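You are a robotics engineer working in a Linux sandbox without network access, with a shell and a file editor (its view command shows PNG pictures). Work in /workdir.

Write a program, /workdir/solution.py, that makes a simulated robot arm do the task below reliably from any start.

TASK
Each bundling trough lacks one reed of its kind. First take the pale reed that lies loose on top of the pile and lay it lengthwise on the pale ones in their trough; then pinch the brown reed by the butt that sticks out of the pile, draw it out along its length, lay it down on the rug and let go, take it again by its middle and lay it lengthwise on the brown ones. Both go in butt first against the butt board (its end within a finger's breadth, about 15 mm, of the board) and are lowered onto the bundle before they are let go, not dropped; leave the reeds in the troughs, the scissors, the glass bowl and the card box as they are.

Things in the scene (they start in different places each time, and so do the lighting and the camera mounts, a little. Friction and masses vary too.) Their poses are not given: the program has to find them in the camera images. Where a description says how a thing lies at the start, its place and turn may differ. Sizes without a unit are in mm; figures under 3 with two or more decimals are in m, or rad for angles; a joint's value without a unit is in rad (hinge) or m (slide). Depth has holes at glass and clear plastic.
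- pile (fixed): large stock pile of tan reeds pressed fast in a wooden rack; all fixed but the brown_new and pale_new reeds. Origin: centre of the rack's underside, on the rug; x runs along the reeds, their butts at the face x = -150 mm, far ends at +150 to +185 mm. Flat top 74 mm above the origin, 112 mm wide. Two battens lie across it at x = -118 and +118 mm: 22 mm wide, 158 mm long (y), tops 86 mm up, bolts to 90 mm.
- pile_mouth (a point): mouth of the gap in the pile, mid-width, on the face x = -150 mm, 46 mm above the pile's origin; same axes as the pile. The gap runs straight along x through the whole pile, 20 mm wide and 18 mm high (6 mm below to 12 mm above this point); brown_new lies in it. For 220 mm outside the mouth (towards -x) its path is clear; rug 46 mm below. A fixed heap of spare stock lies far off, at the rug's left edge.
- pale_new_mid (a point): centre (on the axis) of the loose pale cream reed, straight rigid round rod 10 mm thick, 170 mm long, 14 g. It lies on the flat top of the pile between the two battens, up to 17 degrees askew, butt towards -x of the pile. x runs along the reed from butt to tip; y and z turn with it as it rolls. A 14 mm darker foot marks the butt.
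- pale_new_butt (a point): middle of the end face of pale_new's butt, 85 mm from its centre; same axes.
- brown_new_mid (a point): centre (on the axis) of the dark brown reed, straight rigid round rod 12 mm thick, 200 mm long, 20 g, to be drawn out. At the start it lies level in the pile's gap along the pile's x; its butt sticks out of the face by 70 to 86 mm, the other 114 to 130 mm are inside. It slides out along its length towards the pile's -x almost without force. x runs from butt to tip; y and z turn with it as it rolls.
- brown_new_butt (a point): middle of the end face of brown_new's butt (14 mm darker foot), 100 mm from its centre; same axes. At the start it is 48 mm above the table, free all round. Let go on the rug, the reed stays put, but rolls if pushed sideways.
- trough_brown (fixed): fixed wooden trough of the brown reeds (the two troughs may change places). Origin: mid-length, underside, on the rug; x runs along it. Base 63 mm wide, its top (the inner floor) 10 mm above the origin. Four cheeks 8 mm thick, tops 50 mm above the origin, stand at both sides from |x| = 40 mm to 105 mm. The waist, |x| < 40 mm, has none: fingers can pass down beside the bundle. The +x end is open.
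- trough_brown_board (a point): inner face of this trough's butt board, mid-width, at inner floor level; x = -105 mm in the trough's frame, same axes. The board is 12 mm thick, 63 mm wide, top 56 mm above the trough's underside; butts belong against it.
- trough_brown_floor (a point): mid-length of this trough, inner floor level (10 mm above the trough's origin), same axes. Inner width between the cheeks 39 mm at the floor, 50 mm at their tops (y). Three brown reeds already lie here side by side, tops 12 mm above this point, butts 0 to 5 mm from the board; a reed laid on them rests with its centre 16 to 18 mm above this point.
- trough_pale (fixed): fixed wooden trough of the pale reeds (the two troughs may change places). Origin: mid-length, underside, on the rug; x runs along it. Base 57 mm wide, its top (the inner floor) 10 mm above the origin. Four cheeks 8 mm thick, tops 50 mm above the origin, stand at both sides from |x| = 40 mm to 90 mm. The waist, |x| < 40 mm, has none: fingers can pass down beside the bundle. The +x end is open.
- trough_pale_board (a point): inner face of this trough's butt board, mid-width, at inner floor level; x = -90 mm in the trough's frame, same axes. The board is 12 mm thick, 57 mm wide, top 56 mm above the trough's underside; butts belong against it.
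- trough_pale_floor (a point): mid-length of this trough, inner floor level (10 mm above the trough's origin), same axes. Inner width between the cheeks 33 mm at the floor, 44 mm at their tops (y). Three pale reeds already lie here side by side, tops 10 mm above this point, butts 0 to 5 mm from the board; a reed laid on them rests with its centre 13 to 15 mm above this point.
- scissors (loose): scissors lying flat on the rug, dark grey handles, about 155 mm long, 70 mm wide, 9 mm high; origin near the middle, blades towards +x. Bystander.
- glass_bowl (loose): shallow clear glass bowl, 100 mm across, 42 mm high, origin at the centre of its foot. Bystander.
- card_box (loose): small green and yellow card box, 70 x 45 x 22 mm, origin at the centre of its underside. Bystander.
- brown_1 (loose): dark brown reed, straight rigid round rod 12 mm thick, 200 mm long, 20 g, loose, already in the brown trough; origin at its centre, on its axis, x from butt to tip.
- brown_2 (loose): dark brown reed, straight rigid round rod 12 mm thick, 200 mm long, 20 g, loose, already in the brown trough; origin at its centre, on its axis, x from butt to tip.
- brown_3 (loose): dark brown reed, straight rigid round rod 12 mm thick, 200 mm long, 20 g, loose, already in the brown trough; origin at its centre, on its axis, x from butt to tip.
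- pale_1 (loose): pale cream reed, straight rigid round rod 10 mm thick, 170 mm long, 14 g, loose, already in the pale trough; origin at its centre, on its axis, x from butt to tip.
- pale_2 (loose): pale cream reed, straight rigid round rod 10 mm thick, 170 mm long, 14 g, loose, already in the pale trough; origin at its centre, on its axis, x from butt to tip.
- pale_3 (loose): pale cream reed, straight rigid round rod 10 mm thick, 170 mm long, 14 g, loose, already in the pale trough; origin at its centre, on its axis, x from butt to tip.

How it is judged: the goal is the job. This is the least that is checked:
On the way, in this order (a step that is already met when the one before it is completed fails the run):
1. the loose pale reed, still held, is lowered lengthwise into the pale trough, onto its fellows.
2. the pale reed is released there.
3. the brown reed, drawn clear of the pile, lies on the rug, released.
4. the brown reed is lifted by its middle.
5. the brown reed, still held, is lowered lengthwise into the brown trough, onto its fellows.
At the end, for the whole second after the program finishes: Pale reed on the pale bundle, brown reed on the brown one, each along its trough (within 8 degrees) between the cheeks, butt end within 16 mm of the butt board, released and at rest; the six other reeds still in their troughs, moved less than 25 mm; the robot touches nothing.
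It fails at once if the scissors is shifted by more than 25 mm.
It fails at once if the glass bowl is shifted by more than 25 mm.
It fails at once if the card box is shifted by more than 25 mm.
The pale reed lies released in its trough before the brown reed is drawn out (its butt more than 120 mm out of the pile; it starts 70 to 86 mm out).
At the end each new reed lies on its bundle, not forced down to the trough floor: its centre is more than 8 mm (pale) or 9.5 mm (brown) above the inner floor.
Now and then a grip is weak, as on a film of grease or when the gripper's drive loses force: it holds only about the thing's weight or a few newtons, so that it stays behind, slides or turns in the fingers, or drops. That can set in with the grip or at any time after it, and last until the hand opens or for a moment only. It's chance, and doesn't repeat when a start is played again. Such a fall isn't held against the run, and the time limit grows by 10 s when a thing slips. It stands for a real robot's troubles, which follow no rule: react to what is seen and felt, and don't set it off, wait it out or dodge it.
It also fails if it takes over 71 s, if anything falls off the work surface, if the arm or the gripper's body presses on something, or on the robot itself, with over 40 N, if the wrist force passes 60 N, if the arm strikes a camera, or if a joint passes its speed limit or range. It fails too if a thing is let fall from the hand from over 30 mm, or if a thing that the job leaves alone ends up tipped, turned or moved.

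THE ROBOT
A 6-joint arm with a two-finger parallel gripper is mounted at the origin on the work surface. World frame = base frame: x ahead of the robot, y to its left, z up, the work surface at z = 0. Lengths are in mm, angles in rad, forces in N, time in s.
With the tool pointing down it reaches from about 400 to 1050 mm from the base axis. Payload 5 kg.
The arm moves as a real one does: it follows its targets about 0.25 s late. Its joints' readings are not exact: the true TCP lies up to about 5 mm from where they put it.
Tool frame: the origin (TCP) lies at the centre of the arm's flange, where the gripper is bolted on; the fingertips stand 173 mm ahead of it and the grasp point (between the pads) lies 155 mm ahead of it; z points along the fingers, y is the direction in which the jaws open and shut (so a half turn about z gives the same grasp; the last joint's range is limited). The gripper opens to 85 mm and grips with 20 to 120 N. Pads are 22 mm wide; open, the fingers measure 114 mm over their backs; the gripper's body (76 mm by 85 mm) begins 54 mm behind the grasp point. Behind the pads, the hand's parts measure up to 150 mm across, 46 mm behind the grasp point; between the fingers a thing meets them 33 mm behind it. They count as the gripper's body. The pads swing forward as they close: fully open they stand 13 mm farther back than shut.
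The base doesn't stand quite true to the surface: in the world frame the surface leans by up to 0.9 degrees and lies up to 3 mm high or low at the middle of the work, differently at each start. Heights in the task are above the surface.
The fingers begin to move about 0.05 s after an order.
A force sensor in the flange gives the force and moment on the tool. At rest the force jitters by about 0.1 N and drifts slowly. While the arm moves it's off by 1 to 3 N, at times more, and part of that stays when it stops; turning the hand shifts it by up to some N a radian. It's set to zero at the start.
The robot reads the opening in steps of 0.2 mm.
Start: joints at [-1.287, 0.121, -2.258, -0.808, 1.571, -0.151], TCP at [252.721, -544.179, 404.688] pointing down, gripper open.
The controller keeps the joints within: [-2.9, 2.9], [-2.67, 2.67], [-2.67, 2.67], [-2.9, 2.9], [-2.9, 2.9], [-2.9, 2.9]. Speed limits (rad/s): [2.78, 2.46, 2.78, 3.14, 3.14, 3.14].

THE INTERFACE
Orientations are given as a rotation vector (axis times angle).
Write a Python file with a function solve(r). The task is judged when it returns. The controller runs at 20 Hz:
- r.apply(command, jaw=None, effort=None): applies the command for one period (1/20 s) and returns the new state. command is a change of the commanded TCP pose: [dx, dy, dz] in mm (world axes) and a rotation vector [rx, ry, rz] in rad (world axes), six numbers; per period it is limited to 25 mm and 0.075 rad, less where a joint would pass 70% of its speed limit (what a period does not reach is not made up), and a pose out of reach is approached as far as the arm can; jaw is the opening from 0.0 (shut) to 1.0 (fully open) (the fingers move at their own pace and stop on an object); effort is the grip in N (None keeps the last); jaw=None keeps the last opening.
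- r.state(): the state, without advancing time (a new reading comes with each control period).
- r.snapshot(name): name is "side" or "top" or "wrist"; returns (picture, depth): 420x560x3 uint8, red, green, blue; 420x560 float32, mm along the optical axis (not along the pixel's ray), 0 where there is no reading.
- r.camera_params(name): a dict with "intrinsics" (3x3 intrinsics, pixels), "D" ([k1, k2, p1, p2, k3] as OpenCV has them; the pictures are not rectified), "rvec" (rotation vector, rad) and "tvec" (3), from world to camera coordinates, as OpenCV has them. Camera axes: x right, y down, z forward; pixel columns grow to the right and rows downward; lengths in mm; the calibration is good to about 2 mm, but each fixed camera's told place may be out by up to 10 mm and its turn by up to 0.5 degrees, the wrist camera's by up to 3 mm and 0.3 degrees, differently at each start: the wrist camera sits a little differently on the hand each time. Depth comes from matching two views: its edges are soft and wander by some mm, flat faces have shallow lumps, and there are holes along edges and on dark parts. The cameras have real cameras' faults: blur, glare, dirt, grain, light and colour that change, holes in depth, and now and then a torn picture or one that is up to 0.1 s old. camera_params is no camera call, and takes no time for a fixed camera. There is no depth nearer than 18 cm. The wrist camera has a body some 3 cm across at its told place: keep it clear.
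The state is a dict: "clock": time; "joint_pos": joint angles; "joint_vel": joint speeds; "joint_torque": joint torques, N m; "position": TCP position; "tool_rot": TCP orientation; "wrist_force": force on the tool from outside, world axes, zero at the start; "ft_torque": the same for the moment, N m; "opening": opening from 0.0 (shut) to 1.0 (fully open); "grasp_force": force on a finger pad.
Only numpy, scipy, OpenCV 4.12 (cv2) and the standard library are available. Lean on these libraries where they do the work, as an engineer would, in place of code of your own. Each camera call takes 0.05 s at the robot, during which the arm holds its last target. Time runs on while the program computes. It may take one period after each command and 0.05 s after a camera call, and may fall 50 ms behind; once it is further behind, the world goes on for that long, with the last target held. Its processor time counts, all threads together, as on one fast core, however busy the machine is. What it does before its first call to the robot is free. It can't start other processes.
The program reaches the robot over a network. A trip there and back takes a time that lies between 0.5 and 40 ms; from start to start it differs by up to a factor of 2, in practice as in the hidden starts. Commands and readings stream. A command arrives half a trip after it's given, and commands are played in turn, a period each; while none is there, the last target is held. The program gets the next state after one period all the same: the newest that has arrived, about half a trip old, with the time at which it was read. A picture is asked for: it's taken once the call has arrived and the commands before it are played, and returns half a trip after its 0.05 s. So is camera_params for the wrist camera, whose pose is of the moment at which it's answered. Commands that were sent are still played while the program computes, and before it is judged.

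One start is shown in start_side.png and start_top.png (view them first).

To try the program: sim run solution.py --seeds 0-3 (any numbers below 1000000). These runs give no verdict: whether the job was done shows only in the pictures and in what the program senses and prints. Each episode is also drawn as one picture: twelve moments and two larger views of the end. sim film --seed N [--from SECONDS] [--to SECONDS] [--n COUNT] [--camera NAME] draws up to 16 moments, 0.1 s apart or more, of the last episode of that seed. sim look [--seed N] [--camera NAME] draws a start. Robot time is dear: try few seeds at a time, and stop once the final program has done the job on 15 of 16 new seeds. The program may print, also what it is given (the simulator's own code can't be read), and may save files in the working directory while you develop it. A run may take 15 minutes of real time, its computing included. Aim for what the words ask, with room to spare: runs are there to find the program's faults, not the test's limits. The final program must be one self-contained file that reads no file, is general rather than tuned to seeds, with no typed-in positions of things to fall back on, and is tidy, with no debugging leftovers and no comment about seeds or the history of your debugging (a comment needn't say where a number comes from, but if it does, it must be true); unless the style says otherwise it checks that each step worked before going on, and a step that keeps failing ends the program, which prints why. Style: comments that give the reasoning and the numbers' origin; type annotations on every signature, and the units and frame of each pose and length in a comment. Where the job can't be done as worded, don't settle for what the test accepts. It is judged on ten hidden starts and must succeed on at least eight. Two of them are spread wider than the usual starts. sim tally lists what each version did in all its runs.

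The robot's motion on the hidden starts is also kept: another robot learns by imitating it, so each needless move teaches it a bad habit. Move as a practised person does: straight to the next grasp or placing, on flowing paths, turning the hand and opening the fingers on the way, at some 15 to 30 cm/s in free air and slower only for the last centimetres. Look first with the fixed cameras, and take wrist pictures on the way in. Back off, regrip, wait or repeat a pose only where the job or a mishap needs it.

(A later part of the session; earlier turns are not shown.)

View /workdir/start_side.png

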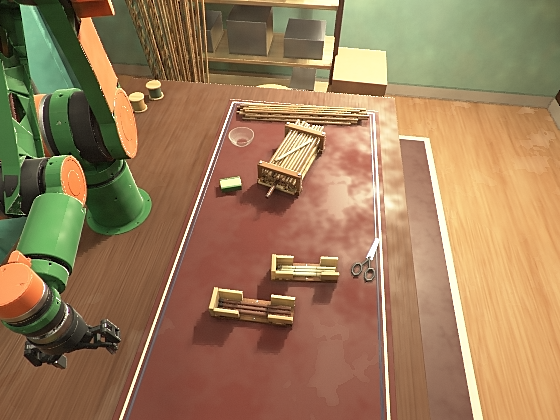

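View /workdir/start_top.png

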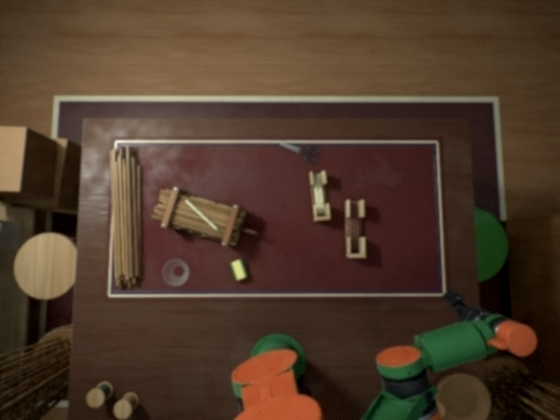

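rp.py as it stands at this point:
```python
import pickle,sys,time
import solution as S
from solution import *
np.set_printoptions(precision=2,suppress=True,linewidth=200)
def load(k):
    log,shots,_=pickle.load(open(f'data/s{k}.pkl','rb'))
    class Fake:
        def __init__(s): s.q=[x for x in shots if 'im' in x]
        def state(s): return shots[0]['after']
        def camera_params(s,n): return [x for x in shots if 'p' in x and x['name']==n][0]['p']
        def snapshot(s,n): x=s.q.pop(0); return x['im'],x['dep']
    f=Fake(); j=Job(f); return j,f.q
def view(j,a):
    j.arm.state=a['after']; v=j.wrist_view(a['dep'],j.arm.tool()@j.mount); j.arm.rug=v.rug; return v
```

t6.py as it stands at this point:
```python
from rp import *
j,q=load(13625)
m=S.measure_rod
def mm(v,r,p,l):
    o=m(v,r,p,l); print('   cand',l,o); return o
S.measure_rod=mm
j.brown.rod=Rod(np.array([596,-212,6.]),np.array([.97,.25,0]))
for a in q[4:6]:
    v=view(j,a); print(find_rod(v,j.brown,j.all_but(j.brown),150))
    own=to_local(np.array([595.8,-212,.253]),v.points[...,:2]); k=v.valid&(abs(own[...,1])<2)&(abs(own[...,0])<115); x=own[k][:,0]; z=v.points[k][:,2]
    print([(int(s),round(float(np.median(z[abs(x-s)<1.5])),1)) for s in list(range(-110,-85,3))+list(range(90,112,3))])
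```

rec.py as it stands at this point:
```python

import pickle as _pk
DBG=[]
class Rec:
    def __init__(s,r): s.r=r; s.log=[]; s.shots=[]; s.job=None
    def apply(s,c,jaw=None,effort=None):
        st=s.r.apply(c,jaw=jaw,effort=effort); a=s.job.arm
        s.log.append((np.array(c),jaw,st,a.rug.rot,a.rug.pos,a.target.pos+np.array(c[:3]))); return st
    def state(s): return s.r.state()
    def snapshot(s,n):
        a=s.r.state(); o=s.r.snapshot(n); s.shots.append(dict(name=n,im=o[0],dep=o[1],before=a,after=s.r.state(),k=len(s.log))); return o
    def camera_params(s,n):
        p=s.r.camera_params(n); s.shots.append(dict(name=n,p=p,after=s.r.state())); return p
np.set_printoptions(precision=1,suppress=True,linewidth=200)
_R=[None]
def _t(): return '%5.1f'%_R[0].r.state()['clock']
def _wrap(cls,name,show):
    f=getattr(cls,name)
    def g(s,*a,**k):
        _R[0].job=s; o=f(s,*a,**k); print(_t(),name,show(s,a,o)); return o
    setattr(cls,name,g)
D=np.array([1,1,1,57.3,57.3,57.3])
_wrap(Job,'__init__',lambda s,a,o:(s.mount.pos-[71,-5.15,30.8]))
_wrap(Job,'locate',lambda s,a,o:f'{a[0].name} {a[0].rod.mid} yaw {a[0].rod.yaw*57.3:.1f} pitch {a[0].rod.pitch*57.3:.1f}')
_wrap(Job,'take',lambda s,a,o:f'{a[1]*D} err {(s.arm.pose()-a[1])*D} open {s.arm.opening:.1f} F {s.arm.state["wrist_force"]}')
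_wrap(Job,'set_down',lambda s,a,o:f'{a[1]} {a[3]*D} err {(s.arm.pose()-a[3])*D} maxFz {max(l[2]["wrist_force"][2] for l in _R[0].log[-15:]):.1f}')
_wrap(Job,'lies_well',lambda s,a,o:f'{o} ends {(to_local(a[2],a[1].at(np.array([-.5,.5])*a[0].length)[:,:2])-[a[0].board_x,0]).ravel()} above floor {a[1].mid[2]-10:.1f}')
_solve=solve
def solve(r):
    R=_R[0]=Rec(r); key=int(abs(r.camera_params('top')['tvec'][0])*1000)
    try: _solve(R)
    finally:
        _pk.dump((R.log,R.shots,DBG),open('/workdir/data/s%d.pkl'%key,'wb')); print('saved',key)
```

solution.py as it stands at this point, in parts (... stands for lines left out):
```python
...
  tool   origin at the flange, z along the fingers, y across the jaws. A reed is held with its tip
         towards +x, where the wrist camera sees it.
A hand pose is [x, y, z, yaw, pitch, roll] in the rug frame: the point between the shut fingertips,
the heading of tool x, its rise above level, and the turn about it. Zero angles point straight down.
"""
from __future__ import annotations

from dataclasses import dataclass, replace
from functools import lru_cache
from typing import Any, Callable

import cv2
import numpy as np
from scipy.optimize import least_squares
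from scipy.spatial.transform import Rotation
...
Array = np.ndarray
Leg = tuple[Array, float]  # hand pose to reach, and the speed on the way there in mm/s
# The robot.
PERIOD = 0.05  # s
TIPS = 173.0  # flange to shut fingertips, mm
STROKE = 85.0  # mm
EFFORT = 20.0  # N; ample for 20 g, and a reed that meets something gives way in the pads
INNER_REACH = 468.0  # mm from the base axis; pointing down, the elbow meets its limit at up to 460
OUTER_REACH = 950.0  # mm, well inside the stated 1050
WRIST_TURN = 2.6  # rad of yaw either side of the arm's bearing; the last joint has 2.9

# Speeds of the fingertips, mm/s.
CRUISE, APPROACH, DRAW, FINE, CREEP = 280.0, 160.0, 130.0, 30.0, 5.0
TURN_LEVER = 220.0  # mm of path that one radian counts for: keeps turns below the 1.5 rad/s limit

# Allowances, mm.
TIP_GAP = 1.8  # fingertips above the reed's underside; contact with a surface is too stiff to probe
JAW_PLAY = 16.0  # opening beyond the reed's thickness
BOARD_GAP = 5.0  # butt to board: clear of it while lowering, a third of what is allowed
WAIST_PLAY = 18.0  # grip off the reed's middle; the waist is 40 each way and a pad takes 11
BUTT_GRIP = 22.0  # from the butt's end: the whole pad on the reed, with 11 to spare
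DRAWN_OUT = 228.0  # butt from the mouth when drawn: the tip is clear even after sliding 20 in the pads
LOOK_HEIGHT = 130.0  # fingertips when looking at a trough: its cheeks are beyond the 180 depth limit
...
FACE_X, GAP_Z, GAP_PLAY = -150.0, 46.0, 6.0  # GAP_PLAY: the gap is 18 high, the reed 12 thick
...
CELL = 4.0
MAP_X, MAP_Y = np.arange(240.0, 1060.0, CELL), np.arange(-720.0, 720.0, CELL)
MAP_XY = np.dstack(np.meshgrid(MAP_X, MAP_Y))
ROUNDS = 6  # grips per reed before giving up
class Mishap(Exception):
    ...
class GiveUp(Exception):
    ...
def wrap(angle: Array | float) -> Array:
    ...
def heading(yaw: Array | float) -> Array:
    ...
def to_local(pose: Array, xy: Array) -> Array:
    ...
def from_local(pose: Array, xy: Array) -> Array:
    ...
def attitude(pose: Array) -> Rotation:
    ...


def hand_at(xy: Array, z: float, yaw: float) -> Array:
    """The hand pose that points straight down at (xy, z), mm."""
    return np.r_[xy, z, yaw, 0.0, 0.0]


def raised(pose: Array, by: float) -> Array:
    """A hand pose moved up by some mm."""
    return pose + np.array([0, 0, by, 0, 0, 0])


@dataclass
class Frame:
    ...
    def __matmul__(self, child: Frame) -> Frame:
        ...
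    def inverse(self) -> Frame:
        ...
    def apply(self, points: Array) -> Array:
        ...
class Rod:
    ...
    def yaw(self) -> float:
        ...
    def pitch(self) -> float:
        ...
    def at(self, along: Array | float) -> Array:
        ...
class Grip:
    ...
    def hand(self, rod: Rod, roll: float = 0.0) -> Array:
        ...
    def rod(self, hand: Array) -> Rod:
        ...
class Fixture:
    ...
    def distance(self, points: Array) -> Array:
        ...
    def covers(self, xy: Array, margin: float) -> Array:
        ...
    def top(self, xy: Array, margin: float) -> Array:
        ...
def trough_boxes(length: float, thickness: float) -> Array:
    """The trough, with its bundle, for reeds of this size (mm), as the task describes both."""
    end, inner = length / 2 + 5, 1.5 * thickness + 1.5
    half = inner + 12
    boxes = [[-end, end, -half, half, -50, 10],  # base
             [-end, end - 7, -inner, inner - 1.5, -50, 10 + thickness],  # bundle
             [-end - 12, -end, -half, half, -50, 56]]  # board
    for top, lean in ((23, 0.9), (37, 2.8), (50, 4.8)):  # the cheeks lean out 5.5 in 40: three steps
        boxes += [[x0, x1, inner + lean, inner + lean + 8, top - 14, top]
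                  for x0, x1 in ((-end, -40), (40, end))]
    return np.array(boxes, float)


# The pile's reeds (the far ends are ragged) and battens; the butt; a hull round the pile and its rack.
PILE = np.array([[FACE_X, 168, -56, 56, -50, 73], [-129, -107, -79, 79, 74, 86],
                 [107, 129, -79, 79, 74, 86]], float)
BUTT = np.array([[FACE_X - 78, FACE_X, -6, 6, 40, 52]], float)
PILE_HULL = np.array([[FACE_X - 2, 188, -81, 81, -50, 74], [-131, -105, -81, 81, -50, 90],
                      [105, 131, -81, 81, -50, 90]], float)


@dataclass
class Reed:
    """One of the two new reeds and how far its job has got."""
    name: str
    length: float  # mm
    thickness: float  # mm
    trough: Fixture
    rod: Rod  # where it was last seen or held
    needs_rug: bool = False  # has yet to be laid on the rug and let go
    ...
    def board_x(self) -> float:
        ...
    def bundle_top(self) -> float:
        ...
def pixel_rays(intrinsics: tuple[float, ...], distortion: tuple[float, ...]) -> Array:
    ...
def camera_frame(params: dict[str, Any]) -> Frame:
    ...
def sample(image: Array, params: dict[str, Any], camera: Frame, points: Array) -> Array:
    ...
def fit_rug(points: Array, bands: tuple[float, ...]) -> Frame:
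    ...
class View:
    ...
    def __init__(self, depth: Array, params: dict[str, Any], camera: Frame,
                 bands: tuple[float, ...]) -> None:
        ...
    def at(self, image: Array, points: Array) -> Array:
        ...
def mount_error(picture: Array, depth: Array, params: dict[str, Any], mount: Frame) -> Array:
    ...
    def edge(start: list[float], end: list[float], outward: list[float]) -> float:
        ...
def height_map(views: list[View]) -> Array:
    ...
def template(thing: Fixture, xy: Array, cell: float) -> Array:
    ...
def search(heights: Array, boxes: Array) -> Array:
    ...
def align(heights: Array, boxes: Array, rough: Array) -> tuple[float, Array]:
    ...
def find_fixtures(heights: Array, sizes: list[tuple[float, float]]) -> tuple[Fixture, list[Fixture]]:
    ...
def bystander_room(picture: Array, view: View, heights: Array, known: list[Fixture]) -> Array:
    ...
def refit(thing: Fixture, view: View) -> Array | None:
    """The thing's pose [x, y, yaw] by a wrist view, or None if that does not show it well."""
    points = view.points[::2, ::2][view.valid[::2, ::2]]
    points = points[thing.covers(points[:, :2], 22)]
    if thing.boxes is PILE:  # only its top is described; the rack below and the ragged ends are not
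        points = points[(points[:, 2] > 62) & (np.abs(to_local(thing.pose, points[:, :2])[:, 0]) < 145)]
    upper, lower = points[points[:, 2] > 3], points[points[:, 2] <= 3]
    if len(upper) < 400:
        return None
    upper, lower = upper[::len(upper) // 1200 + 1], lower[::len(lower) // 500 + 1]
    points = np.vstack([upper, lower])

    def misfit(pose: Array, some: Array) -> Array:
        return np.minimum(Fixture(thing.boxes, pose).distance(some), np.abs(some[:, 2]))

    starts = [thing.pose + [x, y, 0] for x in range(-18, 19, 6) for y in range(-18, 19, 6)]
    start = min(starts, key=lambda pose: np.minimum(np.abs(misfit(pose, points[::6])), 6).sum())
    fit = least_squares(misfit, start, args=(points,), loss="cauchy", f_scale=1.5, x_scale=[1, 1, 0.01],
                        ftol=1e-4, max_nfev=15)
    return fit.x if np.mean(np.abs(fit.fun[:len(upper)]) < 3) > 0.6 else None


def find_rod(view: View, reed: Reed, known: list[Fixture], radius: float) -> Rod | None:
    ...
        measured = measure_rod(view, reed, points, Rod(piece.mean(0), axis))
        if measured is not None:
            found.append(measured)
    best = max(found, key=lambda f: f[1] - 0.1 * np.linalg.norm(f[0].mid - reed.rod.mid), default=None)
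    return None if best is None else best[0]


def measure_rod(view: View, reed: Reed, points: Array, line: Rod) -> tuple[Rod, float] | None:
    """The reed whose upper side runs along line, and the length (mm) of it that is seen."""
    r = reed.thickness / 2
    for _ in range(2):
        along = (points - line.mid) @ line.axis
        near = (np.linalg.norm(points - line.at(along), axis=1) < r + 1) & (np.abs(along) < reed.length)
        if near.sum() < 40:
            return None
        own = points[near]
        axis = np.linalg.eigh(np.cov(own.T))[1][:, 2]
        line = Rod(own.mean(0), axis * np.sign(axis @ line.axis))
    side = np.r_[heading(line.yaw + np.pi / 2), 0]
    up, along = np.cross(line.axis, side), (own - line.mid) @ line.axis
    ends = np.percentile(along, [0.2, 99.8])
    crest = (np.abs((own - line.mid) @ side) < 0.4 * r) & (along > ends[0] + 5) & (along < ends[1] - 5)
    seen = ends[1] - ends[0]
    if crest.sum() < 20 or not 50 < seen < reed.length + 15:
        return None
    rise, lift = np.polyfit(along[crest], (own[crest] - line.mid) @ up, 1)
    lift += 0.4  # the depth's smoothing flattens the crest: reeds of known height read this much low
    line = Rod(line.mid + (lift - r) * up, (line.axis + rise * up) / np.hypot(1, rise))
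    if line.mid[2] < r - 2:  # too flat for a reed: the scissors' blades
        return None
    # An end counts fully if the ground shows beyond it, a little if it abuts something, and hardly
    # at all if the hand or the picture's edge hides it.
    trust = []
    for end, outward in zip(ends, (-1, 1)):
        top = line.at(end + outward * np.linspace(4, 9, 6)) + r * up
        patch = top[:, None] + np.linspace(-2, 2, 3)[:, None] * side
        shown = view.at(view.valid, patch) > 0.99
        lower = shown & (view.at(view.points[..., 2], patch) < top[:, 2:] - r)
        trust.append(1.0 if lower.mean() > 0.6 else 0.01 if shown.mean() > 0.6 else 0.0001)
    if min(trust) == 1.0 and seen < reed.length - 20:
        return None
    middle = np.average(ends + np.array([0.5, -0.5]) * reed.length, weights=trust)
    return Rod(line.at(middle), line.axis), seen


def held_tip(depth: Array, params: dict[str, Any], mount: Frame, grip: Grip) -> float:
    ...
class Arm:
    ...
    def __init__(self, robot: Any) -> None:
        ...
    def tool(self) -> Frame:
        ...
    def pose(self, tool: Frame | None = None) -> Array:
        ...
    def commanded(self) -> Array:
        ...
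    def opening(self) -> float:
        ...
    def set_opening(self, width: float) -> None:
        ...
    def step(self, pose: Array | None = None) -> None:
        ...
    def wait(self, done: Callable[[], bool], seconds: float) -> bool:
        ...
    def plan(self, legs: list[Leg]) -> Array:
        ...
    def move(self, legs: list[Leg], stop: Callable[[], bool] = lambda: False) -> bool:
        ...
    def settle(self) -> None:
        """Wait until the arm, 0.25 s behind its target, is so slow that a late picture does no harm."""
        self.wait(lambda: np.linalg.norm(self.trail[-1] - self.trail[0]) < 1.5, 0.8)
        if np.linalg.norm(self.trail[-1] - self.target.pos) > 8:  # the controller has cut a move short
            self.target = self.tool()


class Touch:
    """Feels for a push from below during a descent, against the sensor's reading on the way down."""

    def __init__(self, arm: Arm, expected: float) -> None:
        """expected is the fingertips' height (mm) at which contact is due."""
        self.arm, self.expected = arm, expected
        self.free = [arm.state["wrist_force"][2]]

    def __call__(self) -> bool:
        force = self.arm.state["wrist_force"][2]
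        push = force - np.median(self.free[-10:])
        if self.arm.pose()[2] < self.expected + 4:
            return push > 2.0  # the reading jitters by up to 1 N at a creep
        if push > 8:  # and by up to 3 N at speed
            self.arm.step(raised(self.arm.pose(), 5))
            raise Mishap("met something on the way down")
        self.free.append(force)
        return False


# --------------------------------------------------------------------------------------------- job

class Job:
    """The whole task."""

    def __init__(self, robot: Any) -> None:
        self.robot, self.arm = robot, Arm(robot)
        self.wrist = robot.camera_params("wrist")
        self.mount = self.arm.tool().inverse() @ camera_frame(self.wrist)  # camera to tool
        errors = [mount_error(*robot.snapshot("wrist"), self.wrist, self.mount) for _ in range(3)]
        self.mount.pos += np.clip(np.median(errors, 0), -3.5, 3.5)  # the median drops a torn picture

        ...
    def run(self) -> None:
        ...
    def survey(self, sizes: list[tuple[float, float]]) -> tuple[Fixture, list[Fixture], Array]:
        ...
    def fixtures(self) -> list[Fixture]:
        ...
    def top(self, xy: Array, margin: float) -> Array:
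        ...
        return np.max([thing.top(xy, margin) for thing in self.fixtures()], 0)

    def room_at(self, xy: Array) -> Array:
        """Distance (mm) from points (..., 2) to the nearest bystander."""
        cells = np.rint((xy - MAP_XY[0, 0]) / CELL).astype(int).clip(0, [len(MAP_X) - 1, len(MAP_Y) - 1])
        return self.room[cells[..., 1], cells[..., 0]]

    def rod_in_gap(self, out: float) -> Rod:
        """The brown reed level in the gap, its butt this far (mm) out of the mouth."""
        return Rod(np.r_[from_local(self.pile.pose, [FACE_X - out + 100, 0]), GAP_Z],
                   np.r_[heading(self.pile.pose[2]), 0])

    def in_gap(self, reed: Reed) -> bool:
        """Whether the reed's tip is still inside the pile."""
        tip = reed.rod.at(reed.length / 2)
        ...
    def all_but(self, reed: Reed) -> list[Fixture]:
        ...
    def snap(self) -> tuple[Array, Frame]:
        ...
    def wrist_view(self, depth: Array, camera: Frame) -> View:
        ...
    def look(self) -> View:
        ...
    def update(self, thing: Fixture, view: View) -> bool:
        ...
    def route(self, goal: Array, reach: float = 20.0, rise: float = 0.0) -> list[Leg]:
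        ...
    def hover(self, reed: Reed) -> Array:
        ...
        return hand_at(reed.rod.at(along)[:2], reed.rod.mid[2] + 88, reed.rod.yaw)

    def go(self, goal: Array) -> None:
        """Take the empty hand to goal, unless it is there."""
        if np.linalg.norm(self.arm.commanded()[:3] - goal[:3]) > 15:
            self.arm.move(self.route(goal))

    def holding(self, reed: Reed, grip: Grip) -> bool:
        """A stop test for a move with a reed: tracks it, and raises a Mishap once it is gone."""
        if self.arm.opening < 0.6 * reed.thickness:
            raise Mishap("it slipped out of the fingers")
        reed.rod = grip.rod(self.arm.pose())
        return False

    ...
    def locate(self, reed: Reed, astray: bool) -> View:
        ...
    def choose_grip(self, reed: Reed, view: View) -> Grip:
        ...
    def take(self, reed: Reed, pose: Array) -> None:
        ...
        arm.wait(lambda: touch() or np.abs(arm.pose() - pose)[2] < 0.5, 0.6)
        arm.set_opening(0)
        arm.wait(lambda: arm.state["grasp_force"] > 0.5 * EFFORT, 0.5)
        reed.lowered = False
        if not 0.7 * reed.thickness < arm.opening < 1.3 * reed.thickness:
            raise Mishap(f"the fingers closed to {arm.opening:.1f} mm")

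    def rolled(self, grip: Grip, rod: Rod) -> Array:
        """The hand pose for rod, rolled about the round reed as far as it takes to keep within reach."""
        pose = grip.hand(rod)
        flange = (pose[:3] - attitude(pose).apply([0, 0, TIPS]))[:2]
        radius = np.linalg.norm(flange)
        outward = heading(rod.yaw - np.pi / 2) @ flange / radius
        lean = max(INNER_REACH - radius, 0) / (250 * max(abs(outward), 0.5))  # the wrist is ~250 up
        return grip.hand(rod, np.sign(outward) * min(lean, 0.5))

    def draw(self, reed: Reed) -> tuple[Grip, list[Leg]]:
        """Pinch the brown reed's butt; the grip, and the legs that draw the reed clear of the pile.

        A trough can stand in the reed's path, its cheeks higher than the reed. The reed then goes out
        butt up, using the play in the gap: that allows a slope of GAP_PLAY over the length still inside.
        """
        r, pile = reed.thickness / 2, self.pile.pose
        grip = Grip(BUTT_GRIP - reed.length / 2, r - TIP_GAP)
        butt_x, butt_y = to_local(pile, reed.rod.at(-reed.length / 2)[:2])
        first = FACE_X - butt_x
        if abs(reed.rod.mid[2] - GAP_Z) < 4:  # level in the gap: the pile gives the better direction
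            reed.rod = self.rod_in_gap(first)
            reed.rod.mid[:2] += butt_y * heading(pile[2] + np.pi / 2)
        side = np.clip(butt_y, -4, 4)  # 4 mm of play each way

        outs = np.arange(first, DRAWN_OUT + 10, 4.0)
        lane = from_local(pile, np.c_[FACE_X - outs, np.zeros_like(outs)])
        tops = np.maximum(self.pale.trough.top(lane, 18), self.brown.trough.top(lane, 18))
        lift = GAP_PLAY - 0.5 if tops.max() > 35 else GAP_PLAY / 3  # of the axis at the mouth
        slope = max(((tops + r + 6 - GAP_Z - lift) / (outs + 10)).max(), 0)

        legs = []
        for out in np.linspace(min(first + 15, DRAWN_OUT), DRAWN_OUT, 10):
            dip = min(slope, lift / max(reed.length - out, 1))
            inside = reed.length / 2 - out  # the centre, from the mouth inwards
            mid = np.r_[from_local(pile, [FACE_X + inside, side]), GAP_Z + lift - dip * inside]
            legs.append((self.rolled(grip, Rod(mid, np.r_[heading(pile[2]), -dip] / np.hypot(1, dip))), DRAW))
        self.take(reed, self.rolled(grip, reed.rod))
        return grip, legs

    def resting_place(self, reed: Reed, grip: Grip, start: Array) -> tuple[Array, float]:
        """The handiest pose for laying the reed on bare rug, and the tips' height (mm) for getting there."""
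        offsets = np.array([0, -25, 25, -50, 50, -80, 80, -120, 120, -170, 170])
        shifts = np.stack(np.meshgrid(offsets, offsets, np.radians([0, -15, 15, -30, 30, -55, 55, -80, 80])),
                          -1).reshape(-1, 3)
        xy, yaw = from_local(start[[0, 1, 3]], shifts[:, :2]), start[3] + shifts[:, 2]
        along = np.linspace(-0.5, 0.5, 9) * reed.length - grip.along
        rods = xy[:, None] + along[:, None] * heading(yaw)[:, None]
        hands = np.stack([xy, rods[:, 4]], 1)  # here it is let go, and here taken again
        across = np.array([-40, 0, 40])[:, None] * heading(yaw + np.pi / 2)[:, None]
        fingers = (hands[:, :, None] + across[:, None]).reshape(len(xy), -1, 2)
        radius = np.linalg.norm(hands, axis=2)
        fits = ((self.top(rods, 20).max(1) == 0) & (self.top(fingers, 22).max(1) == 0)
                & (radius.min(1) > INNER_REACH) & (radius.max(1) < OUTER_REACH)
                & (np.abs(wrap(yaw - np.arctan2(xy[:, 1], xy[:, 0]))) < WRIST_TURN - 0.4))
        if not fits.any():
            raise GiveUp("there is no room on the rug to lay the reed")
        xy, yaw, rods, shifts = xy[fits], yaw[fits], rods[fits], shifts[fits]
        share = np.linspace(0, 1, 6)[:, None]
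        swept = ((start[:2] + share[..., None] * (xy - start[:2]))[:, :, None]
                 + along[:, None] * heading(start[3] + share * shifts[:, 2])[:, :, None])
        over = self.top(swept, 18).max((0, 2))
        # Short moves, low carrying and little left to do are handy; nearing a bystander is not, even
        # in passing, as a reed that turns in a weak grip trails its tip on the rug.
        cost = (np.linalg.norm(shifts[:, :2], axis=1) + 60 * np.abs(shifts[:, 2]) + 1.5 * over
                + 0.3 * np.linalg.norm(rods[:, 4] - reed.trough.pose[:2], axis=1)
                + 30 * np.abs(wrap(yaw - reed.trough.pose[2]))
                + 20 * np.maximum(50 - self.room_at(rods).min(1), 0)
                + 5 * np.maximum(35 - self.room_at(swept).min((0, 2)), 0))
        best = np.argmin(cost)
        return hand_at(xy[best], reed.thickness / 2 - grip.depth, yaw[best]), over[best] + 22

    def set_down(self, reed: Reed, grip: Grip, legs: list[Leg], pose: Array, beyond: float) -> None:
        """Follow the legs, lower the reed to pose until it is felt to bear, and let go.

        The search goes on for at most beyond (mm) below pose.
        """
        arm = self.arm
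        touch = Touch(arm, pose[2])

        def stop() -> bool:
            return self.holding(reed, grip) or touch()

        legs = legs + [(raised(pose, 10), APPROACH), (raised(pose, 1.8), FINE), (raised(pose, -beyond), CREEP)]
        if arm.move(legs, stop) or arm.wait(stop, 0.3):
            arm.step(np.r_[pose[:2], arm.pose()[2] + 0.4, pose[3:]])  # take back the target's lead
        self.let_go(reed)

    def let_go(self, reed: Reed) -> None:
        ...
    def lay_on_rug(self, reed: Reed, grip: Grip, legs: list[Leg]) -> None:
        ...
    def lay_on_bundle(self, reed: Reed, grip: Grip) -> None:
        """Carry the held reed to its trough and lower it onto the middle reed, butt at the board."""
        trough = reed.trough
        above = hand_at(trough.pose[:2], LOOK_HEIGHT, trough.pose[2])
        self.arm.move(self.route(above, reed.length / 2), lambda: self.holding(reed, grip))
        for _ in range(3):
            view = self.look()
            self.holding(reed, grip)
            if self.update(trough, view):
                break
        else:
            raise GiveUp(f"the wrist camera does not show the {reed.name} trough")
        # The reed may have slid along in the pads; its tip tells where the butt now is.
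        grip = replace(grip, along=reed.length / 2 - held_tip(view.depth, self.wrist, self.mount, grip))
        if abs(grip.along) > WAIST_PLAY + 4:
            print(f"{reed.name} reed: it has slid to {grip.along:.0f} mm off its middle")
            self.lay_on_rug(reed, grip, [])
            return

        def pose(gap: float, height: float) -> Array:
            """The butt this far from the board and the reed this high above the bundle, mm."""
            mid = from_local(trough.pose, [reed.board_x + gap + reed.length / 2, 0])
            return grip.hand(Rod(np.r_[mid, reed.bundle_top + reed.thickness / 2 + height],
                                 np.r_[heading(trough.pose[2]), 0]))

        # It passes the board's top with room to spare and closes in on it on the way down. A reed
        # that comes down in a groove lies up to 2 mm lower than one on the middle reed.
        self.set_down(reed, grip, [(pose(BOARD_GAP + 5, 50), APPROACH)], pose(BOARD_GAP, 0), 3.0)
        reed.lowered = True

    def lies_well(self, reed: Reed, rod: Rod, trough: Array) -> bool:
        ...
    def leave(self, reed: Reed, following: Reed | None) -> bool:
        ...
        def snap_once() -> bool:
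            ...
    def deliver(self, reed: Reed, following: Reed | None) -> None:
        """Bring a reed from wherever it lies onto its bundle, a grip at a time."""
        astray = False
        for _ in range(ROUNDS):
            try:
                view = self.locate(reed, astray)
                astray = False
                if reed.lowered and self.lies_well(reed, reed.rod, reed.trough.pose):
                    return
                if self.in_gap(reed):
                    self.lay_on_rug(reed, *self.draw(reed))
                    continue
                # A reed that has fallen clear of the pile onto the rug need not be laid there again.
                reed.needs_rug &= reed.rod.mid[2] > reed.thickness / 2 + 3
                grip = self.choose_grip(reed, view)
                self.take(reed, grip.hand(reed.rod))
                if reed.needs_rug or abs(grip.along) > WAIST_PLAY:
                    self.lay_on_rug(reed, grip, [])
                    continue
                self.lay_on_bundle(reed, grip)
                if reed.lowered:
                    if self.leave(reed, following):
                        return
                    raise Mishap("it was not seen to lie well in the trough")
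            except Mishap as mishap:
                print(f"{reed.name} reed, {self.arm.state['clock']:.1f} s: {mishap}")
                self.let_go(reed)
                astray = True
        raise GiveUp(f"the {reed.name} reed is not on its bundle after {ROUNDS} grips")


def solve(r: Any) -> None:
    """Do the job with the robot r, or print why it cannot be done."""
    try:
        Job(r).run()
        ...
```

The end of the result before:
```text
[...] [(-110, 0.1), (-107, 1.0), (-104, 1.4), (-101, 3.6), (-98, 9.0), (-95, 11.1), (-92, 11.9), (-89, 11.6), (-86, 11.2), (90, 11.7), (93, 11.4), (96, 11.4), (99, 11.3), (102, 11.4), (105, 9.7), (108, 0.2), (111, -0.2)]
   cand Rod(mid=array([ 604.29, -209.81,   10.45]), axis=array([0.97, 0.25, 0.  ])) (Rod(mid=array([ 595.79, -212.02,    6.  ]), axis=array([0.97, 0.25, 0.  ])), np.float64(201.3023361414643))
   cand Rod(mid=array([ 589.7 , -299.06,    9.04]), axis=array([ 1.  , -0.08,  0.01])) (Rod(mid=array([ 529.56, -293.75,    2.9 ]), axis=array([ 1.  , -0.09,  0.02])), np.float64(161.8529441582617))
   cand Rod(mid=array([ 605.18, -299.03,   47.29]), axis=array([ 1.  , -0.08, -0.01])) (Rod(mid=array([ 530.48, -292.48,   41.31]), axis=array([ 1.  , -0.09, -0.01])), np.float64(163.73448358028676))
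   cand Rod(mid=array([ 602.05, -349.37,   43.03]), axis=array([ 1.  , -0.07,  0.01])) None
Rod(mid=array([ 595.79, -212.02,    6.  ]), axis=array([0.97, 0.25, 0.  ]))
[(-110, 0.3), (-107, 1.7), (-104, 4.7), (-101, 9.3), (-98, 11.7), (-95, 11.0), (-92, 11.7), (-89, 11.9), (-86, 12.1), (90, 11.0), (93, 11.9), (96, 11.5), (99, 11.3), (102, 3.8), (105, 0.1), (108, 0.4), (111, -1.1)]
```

```bash
cd /workdir; cat > t6.py <<'E'
from rp import *
j,q=load(13625)
def tr(f,e,a):
    if f.f_code.co_name!='measure_rod': return None
    if e=='return': print(f.f_lineno,{k:f.f_locals.get(k) for k in('ends','seen','trust','line','lift','rise')},f.f_locals['near'].sum(),f.f_locals.get('crest',np.zeros(1)).sum())
    return tr
j.brown.rod=Rod(np.array([596,-212,6.]),np.array([.97,.25,0]))
v=view(j,q[4]); sys.settrace(tr); find_rod(v,j.brown,j.all_but(j.brown),150)
E
python3 t6.py
```

```text
495 {'ends': array([-143.87,   89.68]), 'seen': np.float64(233.5482784974522), 'trust': None, 'line': Rod(mid=array([ 611.13, -209.76,   10.58]), axis=array([0.97, 0.25, 0.  ])), 'lift': None, 'rise': None} 2296 1010
513 {'ends': array([-116.93,   34.09]), 'seen': np.float64(151.01499837471664), 'trust': [0.0001, 1.0], 'line': Rod(mid=array([ 599.82, -300.49,    4.56]), axis=array([ 0.99, -0.1 ,  0.05])), 'lift': np.float64(0.291536010327453), 'rise': np.float64(0.007692868949996741)} 328 284
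495 {'ends': array([-25.19,  22.01]), 'seen': np.float64(47.19468559742383), 'trust': None, 'line': Rod(mid=array([ 607.42, -349.96,   43.33]), axis=array([ 1.  , -0.07, -0.  ])), 'lift': None, 'rise': None} 707 553
```

```bash
cd /workdir; python3 - <<'E'
s=open('solution.py').read()
def rep(a,b):
    global s
    assert s.count(a)==1,(s.count(a),a); s=s.replace(a,b)
def between(a,b,new):
    global s
    i=s.index(a); j=s.index(b,i); s=s[:i]+new+s[j:]
rep("TIP_GAP = 1.8  # fingertips above the reed's underside; contact with a surface is too stiff to probe",
    "TIP_GAP = 1.5  # fingertips above the reed's underside, by sight: a surface is too stiff to probe for")
rep("""    needs_rug: bool = False""","""    grip: Grip | None = None  # while it is in the hand
    needs_rug: bool = False""")
rep("""        near = (np.linalg.norm(points - line.at(along), axis=1) < r + 1) & (np.abs(along) < reed.length)
        if near.sum() < 40:
            return None
        own = points[near]
""","""        near = (np.linalg.norm(points - line.at(along), axis=1) < r + 1) & (np.abs(along) < reed.length)
        if near.sum() < 40:
            return None
        own = points[near][longest_run(along[near])]
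""")
rep("""def measure_rod(""","""def longest_run(along: Array) -> Array:
    \"\"\"Indices of the largest dense stretch of these positions (mm), which leaves out stray points.\"\"\"
    order = np.argsort(along)
    ranked = along[order]
    density = np.searchsorted(ranked, ranked + 3) - np.searchsorted(ranked, ranked - 3)
    order = order[density > 0.2 * np.median(density)]
    return max(np.split(order, np.flatnonzero(np.diff(along[order]) > 15) + 1), key=len)


def measure_rod(""")
rep("    if len(upper) < 400:\n","    if len(upper) < 400 or (upper[:, 2] > 40).sum() < 100:  # a trough's cheeks fix it lengthwise\n")
between("class Touch:","# --------------------------------------------------------------------------------------------- job",'''class Touch:
    """A stop test for a descent: feels for a push from below, against the readings on the way down."""

    def __init__(self, arm: Arm, goal: Array, due: bool) -> None:
        """goal is the hand pose at which the descent ends; due says whether contact is expected there."""
        self.arm, self.goal, self.due = arm, goal, due
        self.free = [arm.state["wrist_force"][2]]
        self.blocked = False  # stopped by something that should not have been there

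    def __call__(self) -> bool:
        force, offset = self.arm.state["wrist_force"][2], self.arm.pose() - self.goal
        push = force - np.median(self.free[-10:])
        if self.due and offset[2] < 3.5:
            return push > 2.5  # N; the reading jitters by about 1 N at a creep
        self.blocked = push > 8 and np.linalg.norm(offset[:2]) < 20  # and by up to 3 N at speed
        self.free.append(force)
        return self.blocked

    def check(self) -> None:
        """If the descent was blocked, back off at once and raise a Mishap."""
        if self.blocked:
            self.arm.step(raised(self.arm.pose(), 5))
            raise Mishap("the hand met something on the way down")


''')
between("    def holding(","    def rolled(",'''    def holding(self, reed: Reed) -> bool:
        """A stop test for a move with a reed: tracks it, and raises a Mishap once it is gone."""
        if self.arm.opening < 0.6 * reed.thickness:
            reed.grip = None
            raise Mishap("it slipped out of the fingers")
        reed.rod = reed.grip.rod(self.arm.pose())
        return False

    # ---- the steps

    def locate(self, reed: Reed) -> bool:
        """Go above where the reed should be and measure it; whether it is there."""
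        self.go(self.hover(reed))
        for _ in range(2):  # a second picture, should the first be faulty
            view = self.look()
            if reed is self.pale and not self.update(self.pile, view):
                continue
            rod = find_rod(view, reed, self.all_but(reed), 150)
            if rod is not None and np.linalg.norm(rod.mid - reed.rod.mid) < 70:
                reed.rod = rod
                return True
        return False

    def seek(self, reed: Reed) -> None:
        """Find a reed that may have fallen or rolled, and end up above it."""
        # Look from ever higher up, and from behind, as the hand hides what lies on that side.
        stations = [(0, 175), (-120, 260), (120, 330)]  # mm along the reed, and height
        misses = 0
        for _ in range(6):
            ahead, height = stations[misses]
            self.go(hand_at(self.hover(reed)[:2] + ahead * heading(reed.rod.yaw), height, reed.rod.yaw))
            view = self.look()
            for trough in (self.pale.trough, self.brown.trough):
                self.update(trough, view)
            rod = find_rod(view, reed, self.all_but(reed), 450)
            if rod is not None:
                reed.rod = rod
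                if misses == 0 and np.linalg.norm(self.arm.pose()[:2] - self.hover(reed)[:2]) < 80:
                    return
            misses = 0 if rod is not None else misses + 1
            if misses == len(stations):
                break
        raise GiveUp(f"the {reed.name} reed cannot be found")

    def choose_grip(self, reed: Reed, wanted: float) -> Grip:
        """The grip nearest to wanted (mm from the middle) at which the open hand fits round the reed."""
        r, half = reed.thickness / 2, (reed.thickness + JAW_PLAY) / 2
        # The underside of the hand: tool x and y, and height above the tips, mm.
        under = np.array([[x * dx, y * dy, z] for dx, dy, z in
                          ((11, r + 2, 0), (11, half + 8, 0), (14, half + 18, 22), (19, half + 32, 40),
                           (19, 65, 58), (38, 42, 72)) for x in (-1, 0, 1) for y in (-1, 1)])
        places = wanted + np.arange(-reed.length, reed.length, 5)
        for along in sorted(places[np.abs(places) < reed.length / 2 - 12], key=lambda a: abs(a - wanted)):
            grip = Grip(along, r - TIP_GAP)
            pose = self.rolled(grip, reed.rod)
            parts = pose[:3] + attitude(pose).apply(under * [1, 1, -1])
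            shortfall = max((self.top(parts[:, :2], 2) + TIP_GAP - 0.3 - parts[:, 2]).max(), 0)
            if grip.depth - shortfall > 1.2 and INNER_REACH - 15 < wrist_radius(pose) < OUTER_REACH:
                return Grip(along, grip.depth - shortfall)
        raise Mishap("the fingers do not fit round it where it lies")

    def take(self, reed: Reed, wanted: float) -> None:
        """Come down on the reed and close on it, as near as may be to wanted (mm from its middle)."""
        arm, grip = self.arm, self.choose_grip(reed, wanted)
        pose = self.rolled(grip, reed.rod)
        # Be in line and turned by the time the fingers are down among the cheeks or battens.
        lined_up = raised(pose, np.clip(0.5 * (arm.commanded()[2] - pose[2]), 10, 70))
        touch = Touch(arm, pose, due=False)
        if not arm.move([(lined_up, APPROACH), (raised(pose, 9), APPROACH), (pose, FINE)], touch):
            arm.wait(lambda: touch() or abs(arm.pose()[2] - pose[2]) < 0.8, 0.6)
        touch.check()
        arm.set_opening(0)
        firm = arm.wait(lambda: arm.state["grasp_force"] > 0.5 * EFFORT
                        and arm.opening < 1.3 * reed.thickness, 0.5)
        reed.lowered = False
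        if not firm or arm.opening < 0.7 * reed.thickness:
            raise Mishap(f"the fingers closed to {arm.opening:.1f} mm with {arm.state['grasp_force']:.0f} N")
        reed.grip = Grip(grip.along, grip.depth - (arm.pose()[2] - pose[2]))

''')
between("    def rolled(","        outs = np.arange(",'''    @staticmethod
    def rolled(grip: Grip, rod: Rod) -> Array:
        """The hand pose for rod, rolled about the round reed as far as it takes to keep within reach."""
        pose = grip.hand(rod)
        outward = heading(rod.yaw - np.pi / 2) @ pose[:2] / np.linalg.norm(pose[:2])
        lean = max(INNER_REACH - wrist_radius(pose), 0) / (WRIST_HEIGHT * max(abs(outward), 0.5))
        return grip.hand(rod, np.sign(outward) * min(lean, 0.5))

    def draw(self, reed: Reed) -> list[Leg]:
        """Pinch the brown reed's butt; the legs that then draw the reed clear of the pile.

        A trough can stand in the reed's path, its cheeks higher than the reed. The reed then goes out
        butt up, using the play in the gap: that allows a slope of GAP_PLAY over the length still inside.
        """
        r, pile, wanted = reed.thickness / 2, self.pile.pose, BUTT_GRIP - reed.length / 2
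        butt, tip = to_local(pile, reed.rod.at(np.array([-0.5, 0.5]) * reed.length)[:, :2])
        first = FACE_X - butt[0]  # how far the butt is out
        side = np.interp(FACE_X, [butt[0], tip[0]], [butt[1], tip[1]])  # the reed's y at the mouth
        if abs(reed.rod.mid[2] - GAP_Z) < 3 and abs(wrap(reed.rod.yaw - pile[2])) < 0.04:
            # It lies straight in the gap, and the pile gives its direction better than its short butt.
            side = (side + butt[1]) / 2
            reed.rod = self.rod_in_gap(first, side)
        self.take(reed, wanted)

''')
rep("outs = np.arange(first, DRAWN_OUT + 10, 4.0)","outs = np.arange(60, DRAWN_OUT + 10, 4.0)")
rep("np.c_[FACE_X - outs, np.zeros_like(outs)]","np.c_[FACE_X - outs, np.full_like(outs, side)]")
rep("""            legs.append((self.rolled(grip, Rod(mid, np.r_[heading(pile[2]), -dip] / np.hypot(1, dip))), DRAW))
        self.take(reed, self.rolled(grip, reed.rod))
        return grip, legs
""","""            rod = Rod(mid, np.r_[heading(pile[2]), -dip] / np.hypot(1, dip))
            legs.append((self.rolled(reed.grip, rod), DRAW))
        return legs
""")
rep('''    def rod_in_gap(self, out: float) -> Rod:
        """The brown reed level in the gap, its butt this far (mm) out of the mouth."""
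        return Rod(np.r_[from_local(self.pile.pose, [FACE_X - out + 100, 0]), GAP_Z],''','''    def rod_in_gap(self, out: float, side: float = 0.0) -> Rod:
        """The brown reed level in the gap, its butt out of the mouth and its axis to the side by these mm."""
        return Rod(np.r_[from_local(self.pile.pose, [FACE_X - out + 100, side]), GAP_Z],''')
rep('''def raised(''','''def wrist_radius(pose: Array) -> float:
    """How far (mm) a hand pose puts the wrist from the base axis."""
    return float(np.linalg.norm((pose[:3] - attitude(pose).apply([0, 0, WRIST_HEIGHT]))[:2]))


def raised(''')
rep("WRIST_TURN = 2.6","WRIST_HEIGHT = 250.0  # mm from the fingertips to the wrist, roughly\nWRIST_TURN = 2.6")
rep("def resting_place(self, reed: Reed, grip: Grip, start: Array)","def resting_place(self, reed: Reed, start: Array)")
rep("* reed.length - grip.along\n","* reed.length - reed.grip.along\n")
rep("reed.thickness / 2 - grip.depth, yaw[best])","reed.thickness / 2 - reed.grip.depth, yaw[best])")
between("    def set_down(","        def pose(gap",'''    def set_down(self, reed: Reed, legs: list[Leg], pose: Array, beyond: float) -> None:
        """Follow the legs, lower the reed to pose until it is felt to bear, and let go.

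        The search goes on for at most beyond (mm) below pose; a reed in a weak grip bears unfelt.
        """
        arm, touch = self.arm, Touch(self.arm, pose, due=True)

        def stop() -> bool:
            return self.holding(reed) or touch()

        legs = legs + [(raised(pose, 9), APPROACH), (raised(pose, 1.2), FINE), (raised(pose, -beyond), CREEP)]
        if arm.move(legs, stop) or arm.wait(stop, 0.3):
            touch.check()
            arm.step(np.r_[pose[:2], arm.pose()[2] + 0.4, pose[3:]])  # take back the target's lead
        self.let_go(reed)

    def let_go(self, reed: Reed) -> None:
        """Open the fingers just enough to pass either side of the reed."""
        self.arm.set_opening(reed.thickness + JAW_PLAY)
        if not self.arm.wait(lambda: self.arm.opening > reed.thickness + 4, 1.0):
            raise GiveUp("the fingers do not open")
        reed.grip = None

    def lay_on_rug(self, reed: Reed, legs: list[Leg]) -> None:
        """Follow the legs, then lay the held reed on the rug and let go."""
        start = legs[-1][0] if legs else self.arm.commanded()
        pose, height = self.resting_place(reed, start)
        if height > 25:  # over something: up and level first, and down only beyond it
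            height = max(height, start[2])
            legs = legs + [(np.r_[start[:2], height, start[3], 0, start[5]], APPROACH),
                           (np.r_[pose[:2], height, pose[3:]], CRUISE)]
        else:
            legs = legs + [(raised(pose, 25), APPROACH)]
        self.set_down(reed, legs, pose, 1.2)
        reed.needs_rug = False

    def lay_on_bundle(self, reed: Reed) -> None:
        """Carry the held reed to its trough and lower it onto the middle reed, butt at the board."""
        trough = reed.trough
        above = hand_at(trough.pose[:2], LOOK_HEIGHT, trough.pose[2])
        self.arm.move(self.route(above, reed.length / 2), lambda: self.holding(reed))
        for _ in range(3):
            view = self.look()
            self.holding(reed)
            if self.update(trough, view):
                break
        else:
            raise GiveUp(f"the wrist camera does not show the {reed.name} trough")
        if reed is self.pale:  # the brown reed may have to be drawn out over the other trough
            self.update(self.brown.trough, view)
        # The reed may have slid along in the pads; its tip tells where the butt now is.
        grip = reed.grip
        grip.along = reed.length / 2 - held_tip(view.depth, self.wrist, self.mount, grip)
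        if abs(grip.along) > WAIST_PLAY + 4:
            raise Mishap(f"it has slid to {grip.along:.0f} mm off its middle")

''')
rep("self.set_down(reed, grip, [(pose(","self.set_down(reed, [(pose(")
between("        astray = False\n        for _ in range(ROUNDS)","        raise GiveUp(f\"the {reed.name} reed is not on",'''        astray = False
        self.arm.set_opening(reed.thickness + JAW_PLAY)
        for _ in range(ROUNDS):
            try:
                if reed.grip is not None:  # still in the hand after a mishap: start afresh from the rug
                    self.lay_on_rug(reed, [])
                if astray or not self.locate(reed):
                    self.seek(reed)
                astray = False
                if reed.lowered and self.lies_well(reed, reed.rod, reed.trough.pose):
                    return
                if self.in_gap(reed):
                    self.lay_on_rug(reed, self.draw(reed))
                    continue
                # A reed that has fallen clear of the pile onto the rug need not be laid there again.
                reed.needs_rug &= reed.rod.mid[2] > reed.thickness / 2 + 3
                self.take(reed, 0.0)
                if reed.needs_rug or abs(reed.grip.along) > WAIST_PLAY:
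                    self.lay_on_rug(reed, [])
                    continue
                self.lay_on_bundle(reed)
                if self.leave(reed, following):
                    return
                raise Mishap("it was not seen to lie well in the trough")
            except Mishap as mishap:
                print(f"{reed.name} reed, {self.arm.state['clock']:.1f} s: {mishap}")
                astray = reed.grip is None
                if astray:
                    self.let_go(reed)
''')
rep("            if reed is self.pale and not self.update(self.pile, view):\n                continue\n","            if reed is self.pale and reed.rod.mid[2] > 70 and not self.update(self.pile, view):\n                continue\n")
rep("from dataclasses import dataclass, replace","from dataclasses import dataclass")
open('solution.py','w').write(s)
r=open('rec.py').read()
i=r.index("_wrap(Job,'locate'"); j=r.index("_wrap(Job,'lies_well'")
r=r[:i]+'''for _n in('locate','seek'): _wrap(Job,_n,lambda s,a,o:f'{o} {a[0].name} {a[0].rod.mid} yaw {a[0].rod.yaw*57.3:.1f} pitch {a[0].rod.pitch*57.3:.1f}')
_wrap(Job,'take',lambda s,a,o:f'along {a[0].grip.along:.0f} depth {a[0].grip.depth:.1f} {s.arm.pose()*D} Fz {s.arm.state["wrist_force"][2]:.1f}')
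_sd=Job.set_down
def _sd2(s,reed,legs,pose,b):
    g=reed.grip; _sd(s,reed,legs,pose,b); print(_t(),'set_down',f'along {g.along} {pose*D} dz {s.arm.pose()[2]-pose[2]:.1f} maxFz {max(l[2]["wrist_force"][2] for l in _R[0].log[-15:]):.1f}')
Job.set_down=_sd2
'''+r[j:]
r=r.replace("print('saved',key)","""print('saved',key,'wrist pics',sum('im' in x and x['name']=='wrist' for x in R.shots)-3,'min q3 %.3f'%min(l[2]['joint_pos'][2] for l in R.log),'weak at',[round(l[2]['clock'],1) for a,l in zip(R.log,R.log[1:]) if l[1]==0 and a[2]['grasp_force']>12>l[2]['grasp_force']])""")
open('rec.py','w').write(r)
E
python3 t6.py | head -3; cat solution.py rec.py > dev.py; sim run dev.py --seeds 1,19,25,11
```

```text
529 {'ends': array([-112.26,   89.14]), 'seen': np.float64(201.40882878282622), 'trust': [1.0, 1.0], 'line': Rod(mid=array([ 611.64, -209.62,    5.99]), axis=array([0.97, 0.25, 0.  ])), 'lift': np.float64(1.4030264446972076), 'rise': np.float64(-4.238335287111225e-05)} 2294 995
529 {'ends': array([-45.96,  32.93]), 'seen': np.float64(78.89019244095508), 'trust': [0.0001, 1.0], 'line': Rod(mid=array([ 601.02, -300.64,    4.62]), axis=array([ 0.99, -0.1 ,  0.05])), 'lift': np.float64(0.3083569470311477), 'rise': np.float64(0.003448047810658449)} 329 269
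511 {'ends': array([-25.21,  21.86]), 'seen': np.float64(47.06991448153977), 'trust': None, 'line': Rod(mid=array([ 607.56, -349.98,   43.34]), axis=array([ 1.  , -0.07, -0.01])), 'lift': None, 'rise': None} 706 551
seed 1: ran (34.38 s, 0.41 s of it while the program computed)
  peaks (forces smoothed over 0.04 s; joint_speed as a share of its limit): {'wrist_N': 18.61, 'joint_speed': 0.42}
  printed:
      0.6 __init__ [1.4 1.5 0.3]
      4.3 locate True pale [520.5 169.3  79.3] yaw 77.2 pitch -0.0
      6.4 take along 0 depth 3.1 [520.6 169.4  76.3  77.2  -0.   -0. ] Fz 3.6
    pale reed, 7.1 s: it slipped out of the fingers
      8.3 seek None pale [519.9 168.7  79.2] yaw 77.4 pitch 0.0
     10.3 take along 0 depth 3.1 [520.  168.8  76.2  77.4   0.   -0. ] Fz 3.3
     15.1 set_down along -1.5 [ 521.8 -309.3   21.9   -5.3    0.     0. ] dz -0.7 maxFz 12.3
     17.7 lies_well True ends [  3.5  -5.9 173.5  -5.9] above floor 12.8
     18.1 locate True brown [538.   43.6  46.2] yaw 96.9 pitch 0.0
     20.0 take along -78 depth 4.1 [547.6 -33.8  41.9  97.4   0.   -0. ] Fz 0.1
     24.0 set_down along -78.0 [ 707.1 -331.4    1.9   82.4    0.     0. ] dz -0.9 maxFz 0.3
     25.5 locate True brown [ 718.  -252.5    6. ] yaw 82.2 pitch -0.0
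     27.4 take along 0 depth 4.0 [ 718.2 -252.3    2.    82.2   -0.    -0. ] Fz 2.7
     31.7 set_down along -0.5 [ 563.5 -134.1   24.    -0.8    0.     0. ] dz 0.1 maxFz 20.2
     33.1 lies_well True ends [  4.9  -0.1 204.9  -0.5] above floor 18.1
    Both reeds lie on their bundles.
    saved 6606 wrist pics 8 min q3 -2.596 weak at [6.6]
seed 19: ran (29.59 s, 0.37 s of it while the program computed)
  peaks (forces smoothed over 0.04 s; joint_speed as a share of its limit): {'wrist_N': 17.93, 'joint_speed': 0.33}
  printed:
      0.5 __init__ [ 0.9  0.9 -0. ]
      4.4 locate True pale [604.8 202.8  79.3] yaw 43.7 pitch -0.1
      6.3 take along 0 depth 3.1 [604.8 202.8  76.2  43.7  -0.   -0. ] Fz 2.7
     11.4 set_down along 0.5 [ 491.9 -344.    21.9    9.2    0.     0. ] dz -0.6 maxFz 11.6
     13.9 lies_well True ends [  6.4  -6.7 176.4  -5.6] above floor 13.0
     14.3 locate True brown [535.1  89.3  45.7] yaw 51.8 pitch -0.3
     16.2 take along -78 depth 4.1 [487.1  27.9  41.9  51.9   0.   -0. ] Fz -0.4
     19.8 set_down along -78.0 [ 417.1 -253.9    1.9   21.9    0.     0. ] dz -0.5 maxFz 8.2
     21.3 locate True brown [ 491.3 -224.5    6. ] yaw 21.8 pitch 0.0
     23.2 take along 0 depth 4.1 [ 492.  -224.7    1.9   21.8    0.1   -0. ] Fz 2.8
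     26.9 set_down along 0.0 [ 535.  -126.9   23.9    2.6    0.     0. ] dz -0.3 maxFz 19.4
     28.2 lies_well True ends [  6.5  -6.4 206.5  -6.1] above floor 16.0
    Both reeds lie on their bundles.
    saved 21691 wrist pics 7 min q3 -2.670 weak at []
seed 25: ran (31.75 s, 0.35 s of it while the program computed)
  peaks (forces smoothed over 0.04 s; joint_speed as a share of its limit): {'wrist_N': 24.61, 'joint_speed': 0.35}
  printed:
      0.6 __init__ [1.1 1.1 1. ]
      4.4 locate True pale [460.3 220.2  78.6] yaw 85.4 pitch 0.0
      6.3 take along 0 depth 2.9 [460.4 220.3  75.7  85.4   0.1  -0. ] Fz 5.1
     11.8 set_down along -0.5 [ 549.7 -442.9   22.1   -2.     0.     0. ] dz -0.6 maxFz 9.1
     14.6 lies_well True ends [  3.6  -6.3 173.6  -5.1] above floor 12.9
     15.2 locate False brown [436.7  98.1  46. ] yaw 81.3 pitch 0.0
     16.1 seek None brown [434.4  79.5  45.7] yaw 81.7 pitch 0.0
     18.4 take along -78 depth 4.1 [422.5   2.4  42.   81.8   0.   10.4] Fz 0.6
     21.2 set_down along -78.0 [ 448.6 -168.5    1.9   81.9    0.     0. ] dz 0.2 maxFz 27.6
     22.8 locate True brown [460.8 -90.1   6. ] yaw 81.6 pitch -0.0
     24.7 take along 0 depth 4.0 [460.9 -90.    2.   81.6  -0.   -0. ] Fz 3.8
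     29.0 set_down along -0.5 [ 583.9 -303.5   24.     0.9    0.     0. ] dz -0.3 maxFz 13.8
     30.4 lies_well True ends [  3.3  -7.  203.3  -6.1] above floor 16.0
    Both reeds lie on their bundles.
    saved 7217 wrist pics 9 min q3 -2.629 weak at []
seed 11: ran (29.69 s, 0.38 s of it while the program computed)
  peaks (forces smoothed over 0.04 s; joint_speed as a share of its limit): {'wrist_N': 11.5, 'joint_speed': 0.33}
  printed:
      0.5 __init__ [ 2.3 -1.4 -0.7]
      4.1 locate True pale [466.9 160.   79.2] yaw 87.6 pitch 0.1
      6.1 take along 0 depth 3.0 [467.  160.1  76.2  87.6   0.1  -0. ] Fz 4.2
     11.5 set_down along -1.0 [ 490.  -450.2   22.     1.3    0.     0. ] dz -0.6 maxFz 9.2
     14.1 lies_well True ends [  3.   -5.2 173.   -5.6] above floor 12.8
     14.5 locate True brown [461.   17.6  45.9] yaw 87.5 pitch -0.1
     16.4 take along -78 depth 4.1 [457.6 -60.3  41.9  87.4   0.    1.4] Fz 0.5
     19.1 set_down along -78.0 [ 451.2 -204.1    1.9   87.4    0.     0. ] dz -0.6 maxFz 4.1
     20.6 locate True brown [ 455.  -125.7    6. ] yaw 87.4 pitch 0.0
     22.6 take along 0 depth 4.0 [ 455.1 -125.6    2.    87.4    0.    -0. ] Fz 3.4
     27.0 set_down along -1.0 [ 504.3 -327.9   24.     6.5    0.     0. ] dz -0.2 maxFz 13.9
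     28.3 lies_well True ends [  4.8  -5.7 204.8  -5.8] above floor 14.6
    Both reeds lie on their bundles.
    saved 1066 wrist pics 7 min q3 -2.648 weak at []
seed 1 drawn, picture: /workdir/pics/film_16_1.png
seed 11 drawn, picture: /workdir/pics/film_16_11.png
seed 19 drawn, picture: /workdir/pics/film_16_19.png
seed 25 drawn, picture: /workdir/pics/film_16_25.png
4 run
```

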